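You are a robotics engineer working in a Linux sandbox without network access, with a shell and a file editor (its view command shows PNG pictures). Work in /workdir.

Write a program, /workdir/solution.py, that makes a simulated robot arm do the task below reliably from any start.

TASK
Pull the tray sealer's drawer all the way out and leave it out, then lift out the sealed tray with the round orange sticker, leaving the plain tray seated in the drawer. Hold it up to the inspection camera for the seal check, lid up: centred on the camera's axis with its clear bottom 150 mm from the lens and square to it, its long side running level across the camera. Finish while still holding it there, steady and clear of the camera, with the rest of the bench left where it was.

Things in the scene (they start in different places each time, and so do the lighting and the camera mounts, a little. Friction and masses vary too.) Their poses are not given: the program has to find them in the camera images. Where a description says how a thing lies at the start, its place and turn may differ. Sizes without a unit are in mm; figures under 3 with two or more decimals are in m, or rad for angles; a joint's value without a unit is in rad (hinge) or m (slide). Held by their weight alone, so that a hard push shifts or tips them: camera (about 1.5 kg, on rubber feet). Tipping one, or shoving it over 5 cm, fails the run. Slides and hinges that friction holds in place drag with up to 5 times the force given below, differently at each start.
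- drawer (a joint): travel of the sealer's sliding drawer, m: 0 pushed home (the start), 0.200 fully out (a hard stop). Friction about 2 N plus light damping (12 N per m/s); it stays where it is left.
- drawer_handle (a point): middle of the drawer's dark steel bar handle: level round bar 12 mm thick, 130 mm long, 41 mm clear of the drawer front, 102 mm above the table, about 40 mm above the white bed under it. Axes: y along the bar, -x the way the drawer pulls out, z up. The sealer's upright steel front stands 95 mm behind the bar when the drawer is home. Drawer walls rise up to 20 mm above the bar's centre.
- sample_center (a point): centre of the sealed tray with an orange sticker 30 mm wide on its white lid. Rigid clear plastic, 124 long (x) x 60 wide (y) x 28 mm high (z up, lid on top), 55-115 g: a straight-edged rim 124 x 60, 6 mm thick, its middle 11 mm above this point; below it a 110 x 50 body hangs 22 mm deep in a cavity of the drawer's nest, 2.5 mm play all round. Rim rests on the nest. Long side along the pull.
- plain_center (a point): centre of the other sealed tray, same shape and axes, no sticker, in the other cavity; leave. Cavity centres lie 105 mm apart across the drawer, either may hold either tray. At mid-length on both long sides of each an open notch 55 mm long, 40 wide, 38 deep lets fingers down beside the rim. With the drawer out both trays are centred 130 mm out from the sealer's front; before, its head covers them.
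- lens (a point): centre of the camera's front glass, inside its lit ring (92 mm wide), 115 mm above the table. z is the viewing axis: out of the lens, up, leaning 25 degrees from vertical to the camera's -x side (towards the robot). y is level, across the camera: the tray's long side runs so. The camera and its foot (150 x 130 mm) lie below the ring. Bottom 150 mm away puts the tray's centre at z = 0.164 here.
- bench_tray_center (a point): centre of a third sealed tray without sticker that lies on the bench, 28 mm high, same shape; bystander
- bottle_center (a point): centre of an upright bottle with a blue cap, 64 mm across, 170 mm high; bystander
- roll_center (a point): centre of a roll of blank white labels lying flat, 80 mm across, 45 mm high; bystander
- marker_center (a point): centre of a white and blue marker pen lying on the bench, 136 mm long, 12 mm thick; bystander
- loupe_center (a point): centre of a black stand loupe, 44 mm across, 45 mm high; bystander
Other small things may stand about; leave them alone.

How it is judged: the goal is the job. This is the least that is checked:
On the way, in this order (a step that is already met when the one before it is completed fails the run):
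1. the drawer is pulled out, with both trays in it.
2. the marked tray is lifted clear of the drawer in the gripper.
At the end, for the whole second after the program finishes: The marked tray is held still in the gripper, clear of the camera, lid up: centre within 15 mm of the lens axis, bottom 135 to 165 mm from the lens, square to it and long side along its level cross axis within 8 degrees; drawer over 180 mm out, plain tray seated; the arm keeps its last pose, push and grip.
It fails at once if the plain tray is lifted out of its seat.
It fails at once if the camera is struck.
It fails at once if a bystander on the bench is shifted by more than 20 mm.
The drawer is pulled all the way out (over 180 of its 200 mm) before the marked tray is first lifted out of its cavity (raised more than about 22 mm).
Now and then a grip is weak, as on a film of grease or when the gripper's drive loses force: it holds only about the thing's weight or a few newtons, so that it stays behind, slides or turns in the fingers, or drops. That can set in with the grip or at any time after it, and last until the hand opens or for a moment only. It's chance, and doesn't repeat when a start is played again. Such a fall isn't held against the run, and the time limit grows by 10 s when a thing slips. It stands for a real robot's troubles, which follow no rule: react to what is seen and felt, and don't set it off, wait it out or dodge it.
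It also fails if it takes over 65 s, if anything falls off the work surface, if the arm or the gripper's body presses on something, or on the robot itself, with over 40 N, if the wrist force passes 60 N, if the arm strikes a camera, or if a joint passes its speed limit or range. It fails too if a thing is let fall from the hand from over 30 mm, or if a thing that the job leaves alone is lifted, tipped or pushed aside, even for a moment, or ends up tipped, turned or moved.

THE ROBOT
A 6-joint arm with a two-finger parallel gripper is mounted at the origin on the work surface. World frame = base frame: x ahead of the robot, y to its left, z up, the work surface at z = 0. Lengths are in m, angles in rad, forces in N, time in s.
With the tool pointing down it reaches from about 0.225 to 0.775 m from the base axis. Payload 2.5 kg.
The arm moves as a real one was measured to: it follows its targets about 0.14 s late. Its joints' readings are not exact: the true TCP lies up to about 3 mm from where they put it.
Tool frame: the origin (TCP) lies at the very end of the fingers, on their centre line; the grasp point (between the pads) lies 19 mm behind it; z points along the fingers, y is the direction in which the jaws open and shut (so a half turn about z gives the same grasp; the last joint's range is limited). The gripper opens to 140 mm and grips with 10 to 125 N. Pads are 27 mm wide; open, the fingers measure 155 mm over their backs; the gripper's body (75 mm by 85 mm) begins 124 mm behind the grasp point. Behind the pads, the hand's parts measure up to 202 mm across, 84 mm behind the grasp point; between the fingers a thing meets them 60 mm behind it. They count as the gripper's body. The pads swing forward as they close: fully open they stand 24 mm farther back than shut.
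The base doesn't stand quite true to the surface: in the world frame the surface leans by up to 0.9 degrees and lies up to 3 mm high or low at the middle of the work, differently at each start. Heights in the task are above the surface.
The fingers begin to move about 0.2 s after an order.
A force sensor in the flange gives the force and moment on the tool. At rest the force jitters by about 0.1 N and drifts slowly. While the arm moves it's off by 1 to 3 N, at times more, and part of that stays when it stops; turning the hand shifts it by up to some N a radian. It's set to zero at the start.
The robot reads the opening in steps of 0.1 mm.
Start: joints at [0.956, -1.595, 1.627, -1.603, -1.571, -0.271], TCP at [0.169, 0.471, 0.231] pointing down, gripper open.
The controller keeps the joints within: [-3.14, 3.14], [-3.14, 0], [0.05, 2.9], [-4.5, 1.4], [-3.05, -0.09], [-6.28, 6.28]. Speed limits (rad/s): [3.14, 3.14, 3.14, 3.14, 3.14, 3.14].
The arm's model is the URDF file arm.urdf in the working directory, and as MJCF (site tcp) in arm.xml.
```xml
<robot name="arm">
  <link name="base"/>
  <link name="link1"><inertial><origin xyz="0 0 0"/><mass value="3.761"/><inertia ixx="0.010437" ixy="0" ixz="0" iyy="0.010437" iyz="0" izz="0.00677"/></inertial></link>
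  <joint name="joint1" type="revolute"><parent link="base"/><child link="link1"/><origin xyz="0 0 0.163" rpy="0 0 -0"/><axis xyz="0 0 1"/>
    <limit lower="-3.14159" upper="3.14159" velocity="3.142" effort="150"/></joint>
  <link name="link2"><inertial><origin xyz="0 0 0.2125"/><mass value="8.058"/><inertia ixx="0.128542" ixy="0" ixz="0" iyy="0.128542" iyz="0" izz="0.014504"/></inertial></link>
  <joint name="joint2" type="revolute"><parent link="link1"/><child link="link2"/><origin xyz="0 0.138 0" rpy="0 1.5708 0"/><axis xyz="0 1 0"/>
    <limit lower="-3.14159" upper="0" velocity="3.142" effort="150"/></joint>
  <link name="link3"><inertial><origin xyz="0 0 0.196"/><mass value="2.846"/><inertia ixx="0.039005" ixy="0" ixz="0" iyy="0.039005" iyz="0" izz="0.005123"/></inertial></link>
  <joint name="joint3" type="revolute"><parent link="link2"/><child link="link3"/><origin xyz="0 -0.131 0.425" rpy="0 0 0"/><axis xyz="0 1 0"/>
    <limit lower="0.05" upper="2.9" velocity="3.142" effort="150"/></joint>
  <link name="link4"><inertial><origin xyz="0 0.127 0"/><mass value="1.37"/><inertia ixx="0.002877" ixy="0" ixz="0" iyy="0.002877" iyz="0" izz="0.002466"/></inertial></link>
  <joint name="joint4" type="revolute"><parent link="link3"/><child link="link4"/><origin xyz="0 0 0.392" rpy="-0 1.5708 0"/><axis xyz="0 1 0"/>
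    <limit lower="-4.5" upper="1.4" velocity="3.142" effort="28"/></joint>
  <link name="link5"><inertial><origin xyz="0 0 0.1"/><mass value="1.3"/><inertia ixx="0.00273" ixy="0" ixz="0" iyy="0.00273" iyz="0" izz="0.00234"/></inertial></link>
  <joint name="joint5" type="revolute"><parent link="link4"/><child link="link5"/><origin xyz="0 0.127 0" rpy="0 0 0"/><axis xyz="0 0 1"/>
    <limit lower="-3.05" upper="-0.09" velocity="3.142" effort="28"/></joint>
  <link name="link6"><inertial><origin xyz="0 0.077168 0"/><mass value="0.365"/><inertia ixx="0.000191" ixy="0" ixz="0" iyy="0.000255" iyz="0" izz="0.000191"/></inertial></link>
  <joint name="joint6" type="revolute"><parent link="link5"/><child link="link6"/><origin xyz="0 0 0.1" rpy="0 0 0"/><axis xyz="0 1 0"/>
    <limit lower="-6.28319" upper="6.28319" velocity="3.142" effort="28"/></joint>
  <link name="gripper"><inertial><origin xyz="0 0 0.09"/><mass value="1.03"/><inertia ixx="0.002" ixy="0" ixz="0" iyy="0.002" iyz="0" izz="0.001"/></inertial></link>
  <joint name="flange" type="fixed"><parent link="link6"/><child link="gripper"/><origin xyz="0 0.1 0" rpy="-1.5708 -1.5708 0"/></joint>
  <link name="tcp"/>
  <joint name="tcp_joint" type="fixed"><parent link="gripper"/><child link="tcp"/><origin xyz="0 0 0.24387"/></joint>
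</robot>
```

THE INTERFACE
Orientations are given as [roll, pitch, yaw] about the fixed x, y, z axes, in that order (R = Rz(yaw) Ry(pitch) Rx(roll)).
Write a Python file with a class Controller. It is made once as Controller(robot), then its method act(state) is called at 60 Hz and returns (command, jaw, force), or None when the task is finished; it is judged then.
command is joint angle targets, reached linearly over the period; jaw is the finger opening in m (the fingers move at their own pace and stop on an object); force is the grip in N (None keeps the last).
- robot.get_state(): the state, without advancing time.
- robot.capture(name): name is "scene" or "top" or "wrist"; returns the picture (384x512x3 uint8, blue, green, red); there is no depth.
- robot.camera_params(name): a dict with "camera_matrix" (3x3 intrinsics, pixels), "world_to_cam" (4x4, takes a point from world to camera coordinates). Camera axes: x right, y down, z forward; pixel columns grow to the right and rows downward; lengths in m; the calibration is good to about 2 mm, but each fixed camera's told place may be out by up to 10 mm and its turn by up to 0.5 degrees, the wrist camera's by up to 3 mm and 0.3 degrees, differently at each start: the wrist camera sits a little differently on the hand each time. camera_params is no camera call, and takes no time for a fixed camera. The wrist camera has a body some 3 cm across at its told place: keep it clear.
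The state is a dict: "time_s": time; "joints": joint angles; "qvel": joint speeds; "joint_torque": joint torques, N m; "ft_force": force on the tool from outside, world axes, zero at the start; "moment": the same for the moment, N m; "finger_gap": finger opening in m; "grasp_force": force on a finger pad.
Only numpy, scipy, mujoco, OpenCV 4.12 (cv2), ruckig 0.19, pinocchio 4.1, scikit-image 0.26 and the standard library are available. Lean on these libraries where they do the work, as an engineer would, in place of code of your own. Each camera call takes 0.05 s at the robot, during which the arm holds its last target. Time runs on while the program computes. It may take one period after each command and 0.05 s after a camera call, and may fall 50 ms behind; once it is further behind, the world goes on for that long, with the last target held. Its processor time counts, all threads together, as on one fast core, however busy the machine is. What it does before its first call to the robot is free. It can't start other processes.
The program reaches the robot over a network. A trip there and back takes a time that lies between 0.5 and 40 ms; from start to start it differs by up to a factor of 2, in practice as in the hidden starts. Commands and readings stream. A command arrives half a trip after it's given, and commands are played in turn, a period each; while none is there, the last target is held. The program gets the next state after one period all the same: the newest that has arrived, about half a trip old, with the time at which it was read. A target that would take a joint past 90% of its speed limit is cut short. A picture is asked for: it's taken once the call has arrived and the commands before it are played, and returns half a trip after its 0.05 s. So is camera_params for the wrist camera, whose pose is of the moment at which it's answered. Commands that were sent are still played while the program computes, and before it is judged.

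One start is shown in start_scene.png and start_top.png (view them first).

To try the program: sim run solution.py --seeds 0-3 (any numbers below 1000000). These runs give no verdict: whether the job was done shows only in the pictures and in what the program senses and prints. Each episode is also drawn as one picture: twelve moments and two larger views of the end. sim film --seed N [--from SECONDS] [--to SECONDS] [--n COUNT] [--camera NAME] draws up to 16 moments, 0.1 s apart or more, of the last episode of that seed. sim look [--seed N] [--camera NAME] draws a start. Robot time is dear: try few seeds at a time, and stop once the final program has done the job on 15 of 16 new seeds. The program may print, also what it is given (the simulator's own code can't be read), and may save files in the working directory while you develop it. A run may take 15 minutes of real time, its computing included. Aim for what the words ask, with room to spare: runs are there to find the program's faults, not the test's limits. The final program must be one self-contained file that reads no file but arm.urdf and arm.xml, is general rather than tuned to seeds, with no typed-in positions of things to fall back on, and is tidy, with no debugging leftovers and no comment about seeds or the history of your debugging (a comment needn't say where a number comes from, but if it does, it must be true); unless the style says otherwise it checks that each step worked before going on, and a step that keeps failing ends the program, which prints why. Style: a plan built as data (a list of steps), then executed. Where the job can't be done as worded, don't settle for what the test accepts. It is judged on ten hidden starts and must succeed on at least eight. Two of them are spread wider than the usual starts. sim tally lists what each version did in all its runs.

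```bash
cd /workdir; ls -la; cat arm.xml; sim --help; nproc
```

View /workdir/start_scene.png

View /workdir/start_top.png

```text
total 504
drwxr-xr-x  3 agent agent   4096 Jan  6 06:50 .
drwxr-xr-x 23 root  root    4096 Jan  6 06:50 ..
-rw-r--r--  1 agent agent   2854 Jan  1  1970 arm.urdf
-rw-r--r--  1 agent agent   1910 Jan  1  1970 arm.xml
drwxr-xr-x  2 agent agent   4096 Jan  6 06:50 pics
-rw-r--r--  1 agent agent 260001 Jan  1  1970 start_scene.png
-rw-r--r--  1 agent agent 231668 Jan  1  1970 start_top.png
<mujoco model="arm">
  <compiler angle="radian" eulerseq="XYZ"/>
  <worldbody>
    <body name="link1" pos="0 0 0.163" euler="0 0 -0">
      <joint name="joint1" axis="0 0 1" range="-3.14159 3.14159" armature="2.92"/>
      <inertial pos="0 0 0" mass="3.761" fullinertia="0.010437 0.010437 0.00677 0 0 0"/>
      <body name="link2" pos="0 0.138 0" euler="0 1.5708 0">
        <joint name="joint2" axis="0 1 0" range="-3.14159 0" armature="2.93"/>
        <inertial pos="0 0 0.2125" mass="8.058" fullinertia="0.128542 0.128542 0.014504 0 0 0"/>
        <body name="link3" pos="0 -0.131 0.425" euler="0 0 0">
          <joint name="joint3" axis="0 1 0" range="0.05 2.9" armature="2.59"/>
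          <inertial pos="0 0 0.196" mass="2.846" fullinertia="0.039005 0.039005 0.005123 0 0 0"/>
          <body name="link4" pos="0 0 0.392" euler="-0 1.5708 0">
            <joint name="joint4" axis="0 1 0" range="-4.5 1.4" armature="0.304"/>
            <inertial pos="0 0.127 0" mass="1.37" fullinertia="0.002877 0.002877 0.002466 0 0 0"/>
            <body name="link5" pos="0 0.127 0" euler="0 0 0">
              <joint name="joint5" axis="0 0 1" range="-3.05 -0.09" armature="0.299"/>
              <inertial pos="0 0 0.1" mass="1.3" fullinertia="0.00273 0.00273 0.00234 0 0 0"/>
              <body name="link6" pos="0 0 0.1" euler="0 0 0">
                <joint name="joint6" axis="0 1 0" range="-6.28319 6.28319" armature="0.292"/>
                <inertial pos="0 0.077168 0" mass="0.365" fullinertia="0.000191 0.000255 0.000191 0 0 0"/>
                <body name="gripper" pos="0 0.1 0" euler="-1.5708 -1.5708 0">
                  <inertial pos="0 0 0.090" mass="1.03" diaginertia="0.002 0.002 0.001"/>
                  <site name="tcp" pos="0 0 0.24387"/>
                </body>
              </body>
            </body>
          </body>
        </body>
      </body>
    </body>
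  </worldbody>
</mujoco>usage: sim [-h] {run,look,film,tally} ...

positional arguments:
  {run,look,film,tally}

options:
  -h, --help            show this help message and exit
4
```

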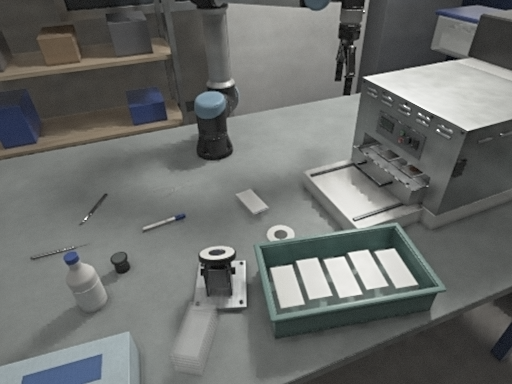

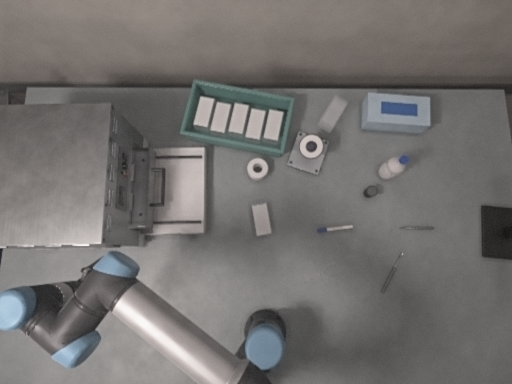

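```bash
cd /workdir; for c in run look film tally; do sim $c --help; done; for s in 0 1 2 3 4 5; do sim look --seed $s; done; ls pics
```

```text
usage: sim run [-h] [--seeds SEEDS] [--film] program

positional arguments:
  program

options:
  -h, --help     show this help message and exit
  --seeds SEEDS
  --film
usage: sim look [-h] [--seed SEED] [--camera CAMERA]

options:
  -h, --help       show this help message and exit
  --seed SEED
  --camera CAMERA
usage: sim film [-h] [--seed SEED] [--from START] [--to STOP] [--n N]
                [--camera CAMERA]

options:
  -h, --help       show this help message and exit
  --seed SEED
  --from START
  --to STOP
  --n N
  --camera CAMERA
usage: sim tally [-h] [program]

positional arguments:
  program

options:
  -h, --help  show this help message and exit
picture: /workdir/pics/look_1.png
picture: /workdir/pics/look_2.png
picture: /workdir/pics/look_3.png
picture: /workdir/pics/look_4.png
picture: /workdir/pics/look_5.png
picture: /workdir/pics/look_6.png
look_1.png
look_2.png
look_3.png
look_4.png
look_5.png
look_6.png
```

View /workdir/pics/look_1.png

```bash
cd /workdir; python -c "
import cv2
print(cv2.imread('pics/look_1.png').shape)"
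```

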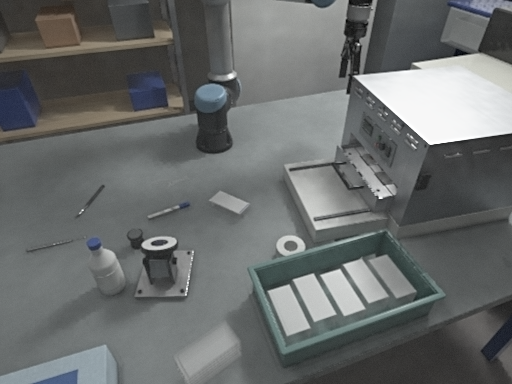

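```text
(384, 512, 3)
```

```bash
cd /workdir; mkdir -p d; for s in $(seq 0 11); do sim look --seed $s --camera top; done >/dev/null; ls pics; python -c "
import cv2,numpy as np
im=[cv2.imread(f'pics/look_{i}.png') for i in range(7,19)]
cv2.imwrite('d/m.png',np.vstack([np.hstack(im[i*3:i*3+3]) for i in range(4)]))"
cat > probe.py <<'E'
import numpy as np, cv2, pickle, time, os
class Controller:
    def __init__(s,r):
        s.r=r
    def act(s,st):
        d={'st':st}
        for n in ['scene','top','wrist']:
            d[n]=(s.r.capture(n),s.r.camera_params(n)); print(n,d[n][1])
        print(st, os.getcwd())
        pickle.dump(d,open(f'/workdir/d/p_{time.time():.3f}.pkl','wb'))
        return None
E
sim run probe.py --seeds 0; ls d
```

View /workdir/d/m.png

```text
look_1.png
look_10.png
look_11.png
look_12.png
look_13.png
look_14.png
look_15.png
look_16.png
look_17.png
look_18.png
look_2.png
look_3.png
look_4.png
look_5.png
look_6.png
look_7.png
look_8.png
look_9.png
seed 0: ran (1.45 s)
  peaks (forces smoothed over 0.04 s; joint_speed as a share of its limit): {'wrist_N': 0.02, 'joint_speed': 0.0}
  printed:
    scene {'camera_matrix': array([[348.07427085,   0.        , 261.97917036],
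           [  0.        , 348.07427085, 195.16958914],
           [  0.        ,   0.        ,   1.        ]]), 'world_to_cam': array([[ 0.34937071,  0.93688241,  0.01383674, -0.19807326],
           [ 0.60551173, -0.21448127, -0.7663898 , -0.19700634],
           [-0.71504941,  0.27613246, -0.64222676,  1.44000624],
           [ 0.        ,  0.        ,  0.        ,  1.        ]])}
    top {'camera_matrix': array([[320.98765285,   0.        , 261.68647083],
           [  0.        , 320.98765285, 198.13475392],
           [  0.        ,   0.        ,   1.        ]]), 'world_to_cam': array([[-0.0101465 , -0.99992497, -0.00686258,  0.02687026],
           [-0.98484228,  0.01118139, -0.17309148,  0.48851484],
           [ 0.17315523,  0.00500228, -0.98488184,  1.15765369],
           [ 0.        ,  0.        ,  0.        ,  1.        ]])}
    wrist {'camera_matrix': array([[270.30259927,   0.        , 254.73866023],
           [  0.        , 270.30259927, 188.72779106],
           [  0.        ,   0.        ,   1.        ]]), 'world_to_cam': array([[ 9.41752498e-01, -3.36305906e-01,  7.55448310e-04,
             2.04149129e-02],
           [-3.29642806e-01, -9.22644299e-01,  2.00157730e-01,
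             4.62753572e-01],
           [-6.66172167e-02, -1.88748070e-01, -9.79763396e-01,
             5.59507230e-01],
           [ 0.00000000e+00,  0.00000000e+00,  0.00000000e+00,
             1.00000000e+00]])}
    {'time_s': 0.0, 'joints': array([ 0.955668, -1.594512,  1.62726 , -1.603488, -1.5708  , -0.27138 ]), 'qvel': array([ 0.00057648,  0.0001459 , -0.00116563, -0.0003142 , -0.00049117,
           -0.00067486]), 'joint_torque': array([-6.96476685e-03, -2.30269398e+01, -2.36814465e+01, -2.62457541e+00,
           -1.23389699e-02,  3.30191824e-03]), 'ft_force': array([0., 0., 0.]), 'moment': array([-8.37471907e-05, -1.17834973e-03,  7.12796005e-04]), 'grasp_force': 0.0, 'finger_gap': 0.140052} /workdir
1 run
m.png
p_1799218351.556.pkl
```

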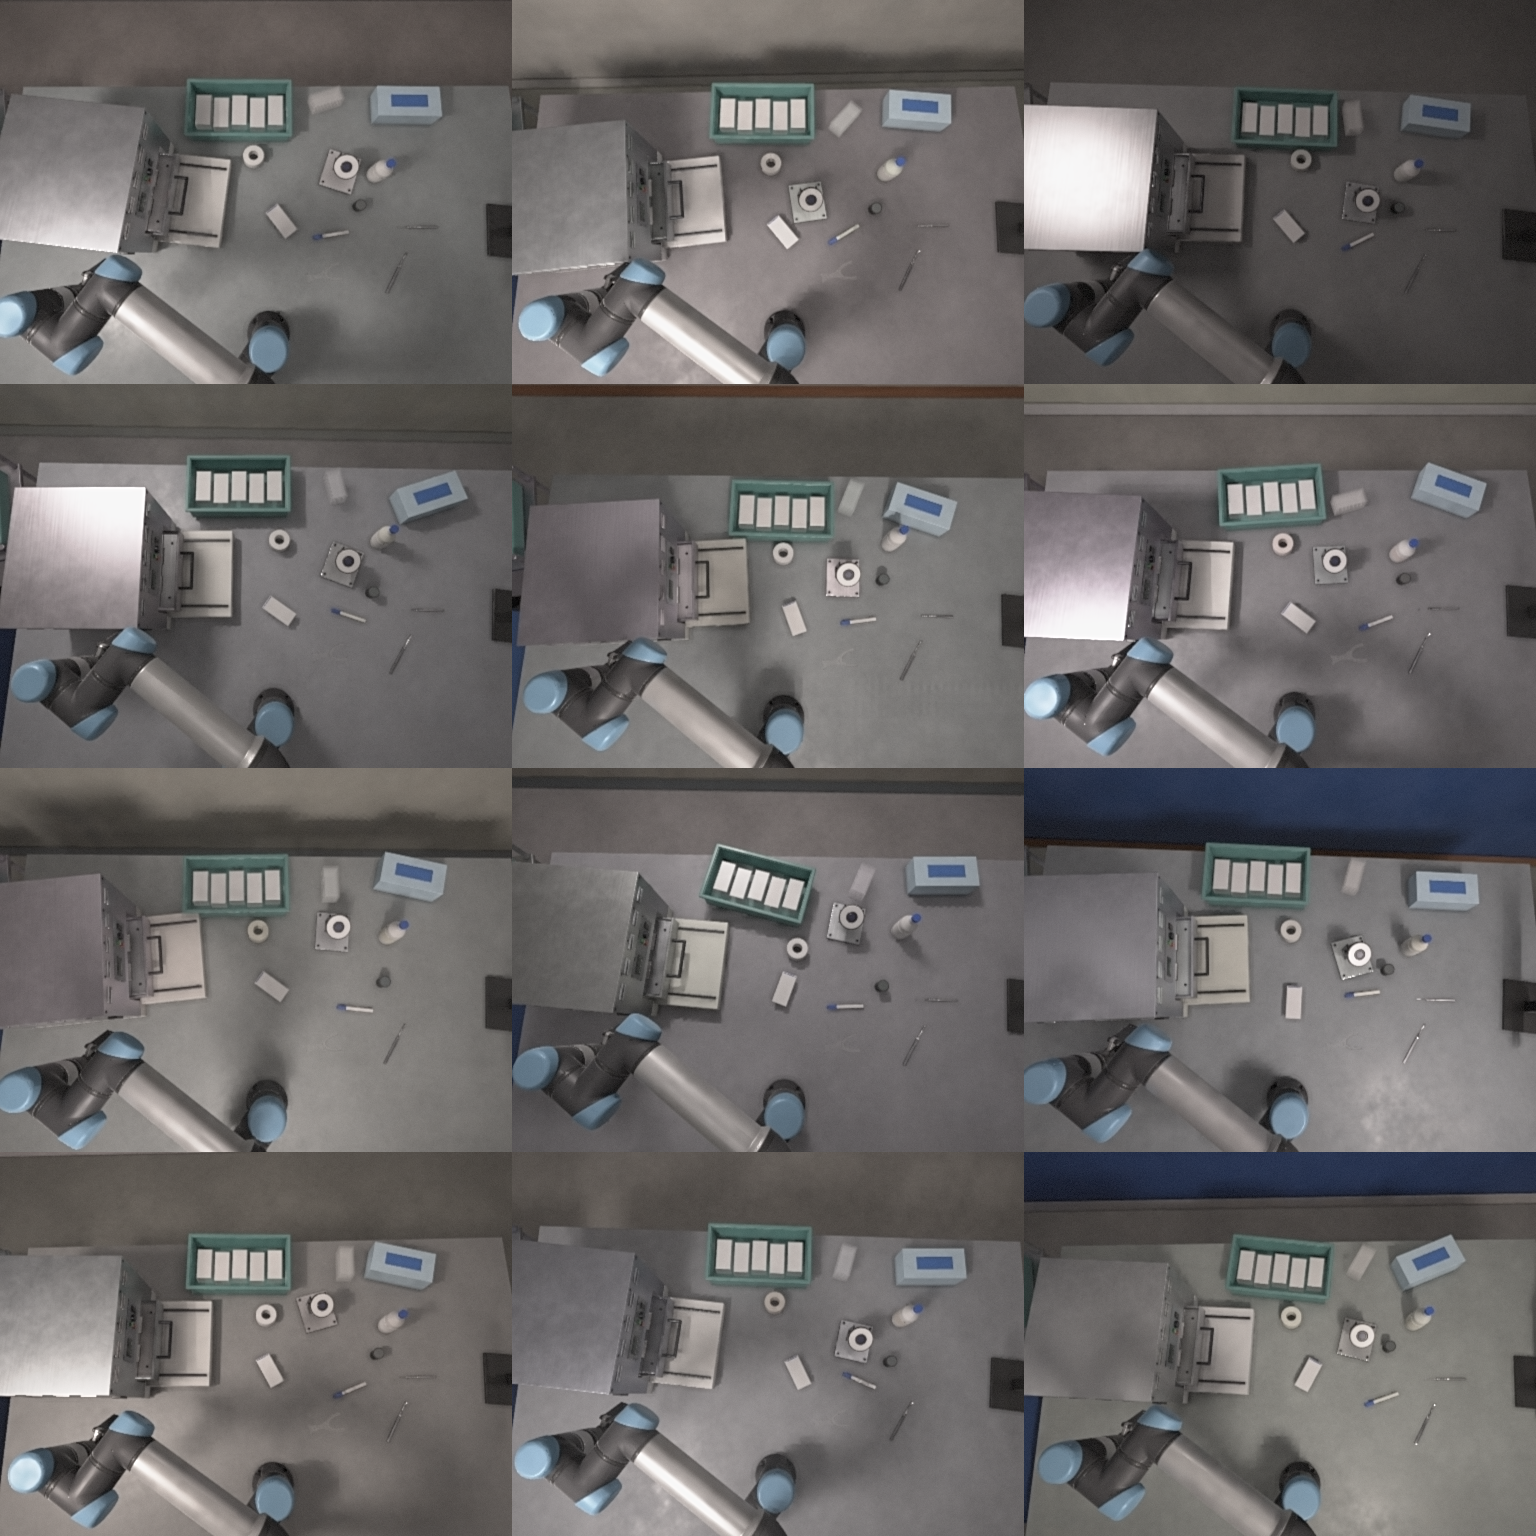

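```bash
cd /workdir; cat > util.py <<'E'
import numpy as np, cv2, pickle, glob
def ortho(img,cp,c,z,half,res,yaw=0):
    n=int(2*half/res); g=(np.arange(n)-(n-1)/2)*res
    U,V=np.meshgrid(g,g)  # up = +x, left=+y
    a,b=-V,-U
    X=c[0]+a*np.cos(yaw)-b*np.sin(yaw);Y=c[1]+a*np.sin(yaw)+b*np.cos(yaw)
    P=np.stack([X,Y,np.full_like(X,z),np.ones_like(X)],-1)@(cp['camera_matrix']@cp['world_to_cam'][:3]).T
    return cv2.remap(img,(P[...,0]/P[...,2]).astype('f4'),(P[...,1]/P[...,2]).astype('f4'),cv2.INTER_CUBIC)
E
python -c "
from util import *
import mujoco
d=pickle.load(open(glob.glob('d/p_*')[0],'rb'))
m=mujoco.MjModel.from_xml_path('arm.xml');da=mujoco.MjData(m);da.qpos[:]=d['st']['joints'];mujoco.mj_kinematics(m,da)
T=np.eye(4);T[:3,:3]=da.site_xmat[0].reshape(3,3);T[:3,3]=da.site_xpos[0]
np.set_printoptions(precision=4,suppress=True)
print(T);print(np.linalg.inv(T)@np.linalg.inv(d['wrist'][1]['world_to_cam']))
for n in ['top','scene']: print(np.linalg.inv(d[n][1]['world_to_cam']))
a=ortho(*d['top'],(0.5,0.1),0.102,0.45,0.001)
b=ortho(*d['scene'],(0.5,0.1),0.102,0.45,0.001)
cv2.imwrite('d/m.png',np.hstack([a,b]));cv2.imwrite('d/w.png',cv2.resize(d['wrist'][0],None,fx=2,fy=2))
"
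```

View /workdir/d/m.png

View /workdir/d/w.png

```text
[[ 0.337   0.9415 -0.      0.1685]
 [ 0.9415 -0.337  -0.0001  0.4707]
 [-0.0001 -0.     -1.      0.2312]
 [ 0.      0.      0.      1.    ]]
[[ 0.0008 -0.9798 -0.2001  0.0654]
 [ 1.      0.0006  0.0009 -0.0212]
 [-0.0008 -0.2001  0.9798 -0.2244]
 [ 0.      0.      0.      1.    ]]
[[-0.0101 -0.9848  0.1732  0.2809]
 [-0.9999  0.0112  0.005   0.0156]
 [-0.0069 -0.1731 -0.9849  1.2249]
 [ 0.      0.      0.      1.    ]]
[[ 0.3494  0.6055 -0.715   1.2182]
 [ 0.9369 -0.2145  0.2761 -0.2543]
 [ 0.0138 -0.7664 -0.6422  0.7766]
 [ 0.      0.      0.      1.    ]]
```

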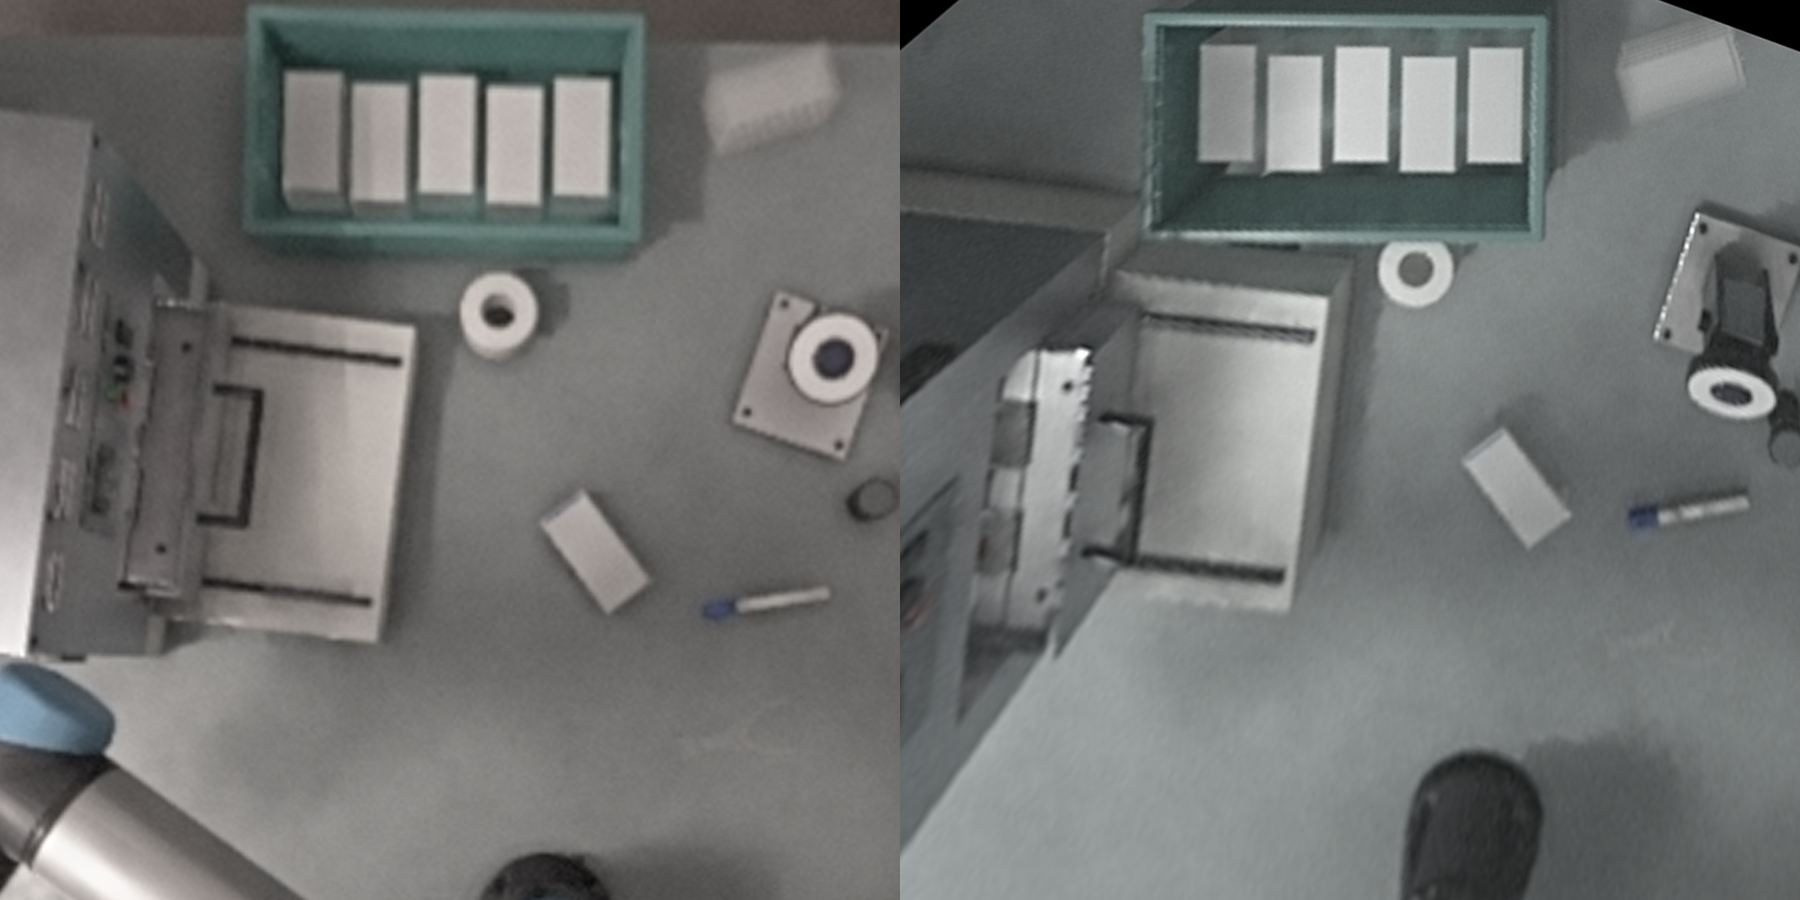

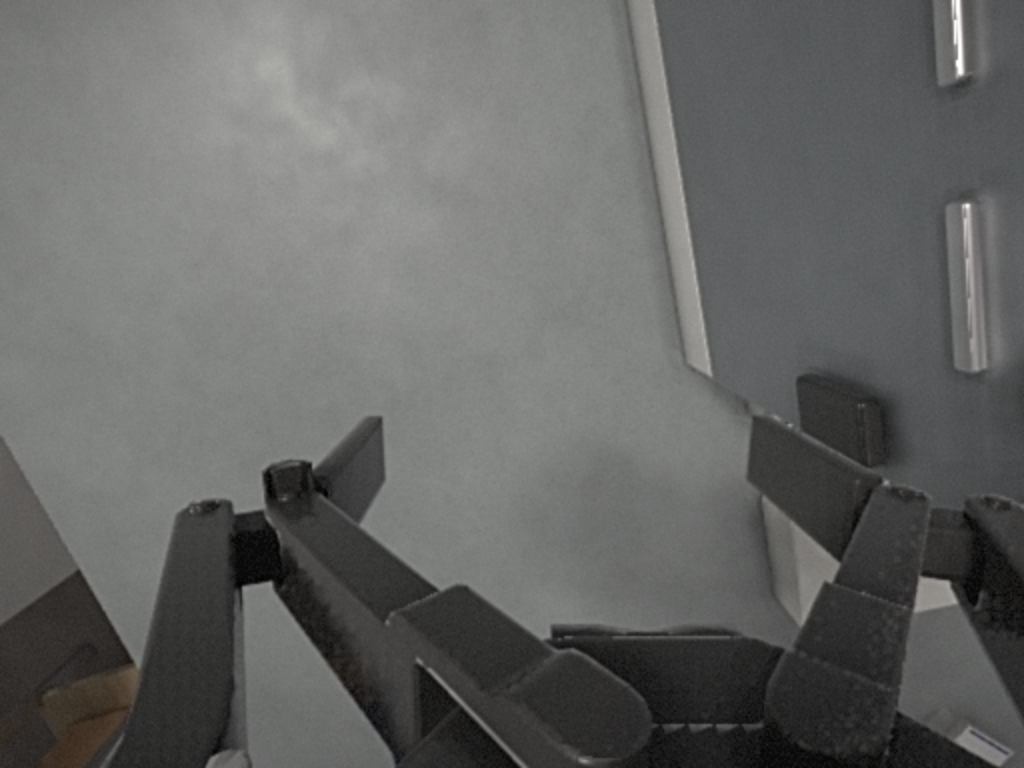

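```bash
cd /workdir; cat >> util.py <<'E'
def tri(cps,pts):
    P=[c['camera_matrix']@c['world_to_cam'][:3] for c in cps]
    X=cv2.triangulatePoints(P[0],P[1],np.array(pts[0],float).reshape(2,1),np.array(pts[1],float).reshape(2,1))
    return (X[:3]/X[3]).ravel()
E
python -c "
from util import *
d=pickle.load(open(glob.glob('d/p_*')[0],'rb'))
c=[d['top'][1],d['scene'][1]]
print(tri(c,[(147,108),(429,147)]),tri(c,[(118,251),(351,77)]))
print(tri(c,[(346,166),(159,244)]), tri(c,[(237,159),(309,224)]))
cv2.imwrite('d/m.png',cv2.resize(d['scene'][0][40:260,270:512],None,fx=5,fy=5,interpolation=cv2.INTER_CUBIC))
"; sed -i '/print/s/; print(n,d\[n\]\[1\])//; /print(st/d' probe.py; sim run probe.py --seeds 1-11 | tail -3
```

View /workdir/d/m.png

```text
[0.70780385 0.35449883 0.34821973] [0.29273642 0.40384853 0.35544888]
[ 0.58573193 -0.27967964  0.12586619] [0.62509798 0.11237021 0.1013173 ]
seed 11: ran (1.46 s)
  peaks (forces smoothed over 0.04 s; joint_speed as a share of its limit): {'wrist_N': 0.03, 'joint_speed': 0.0}
11 run
```

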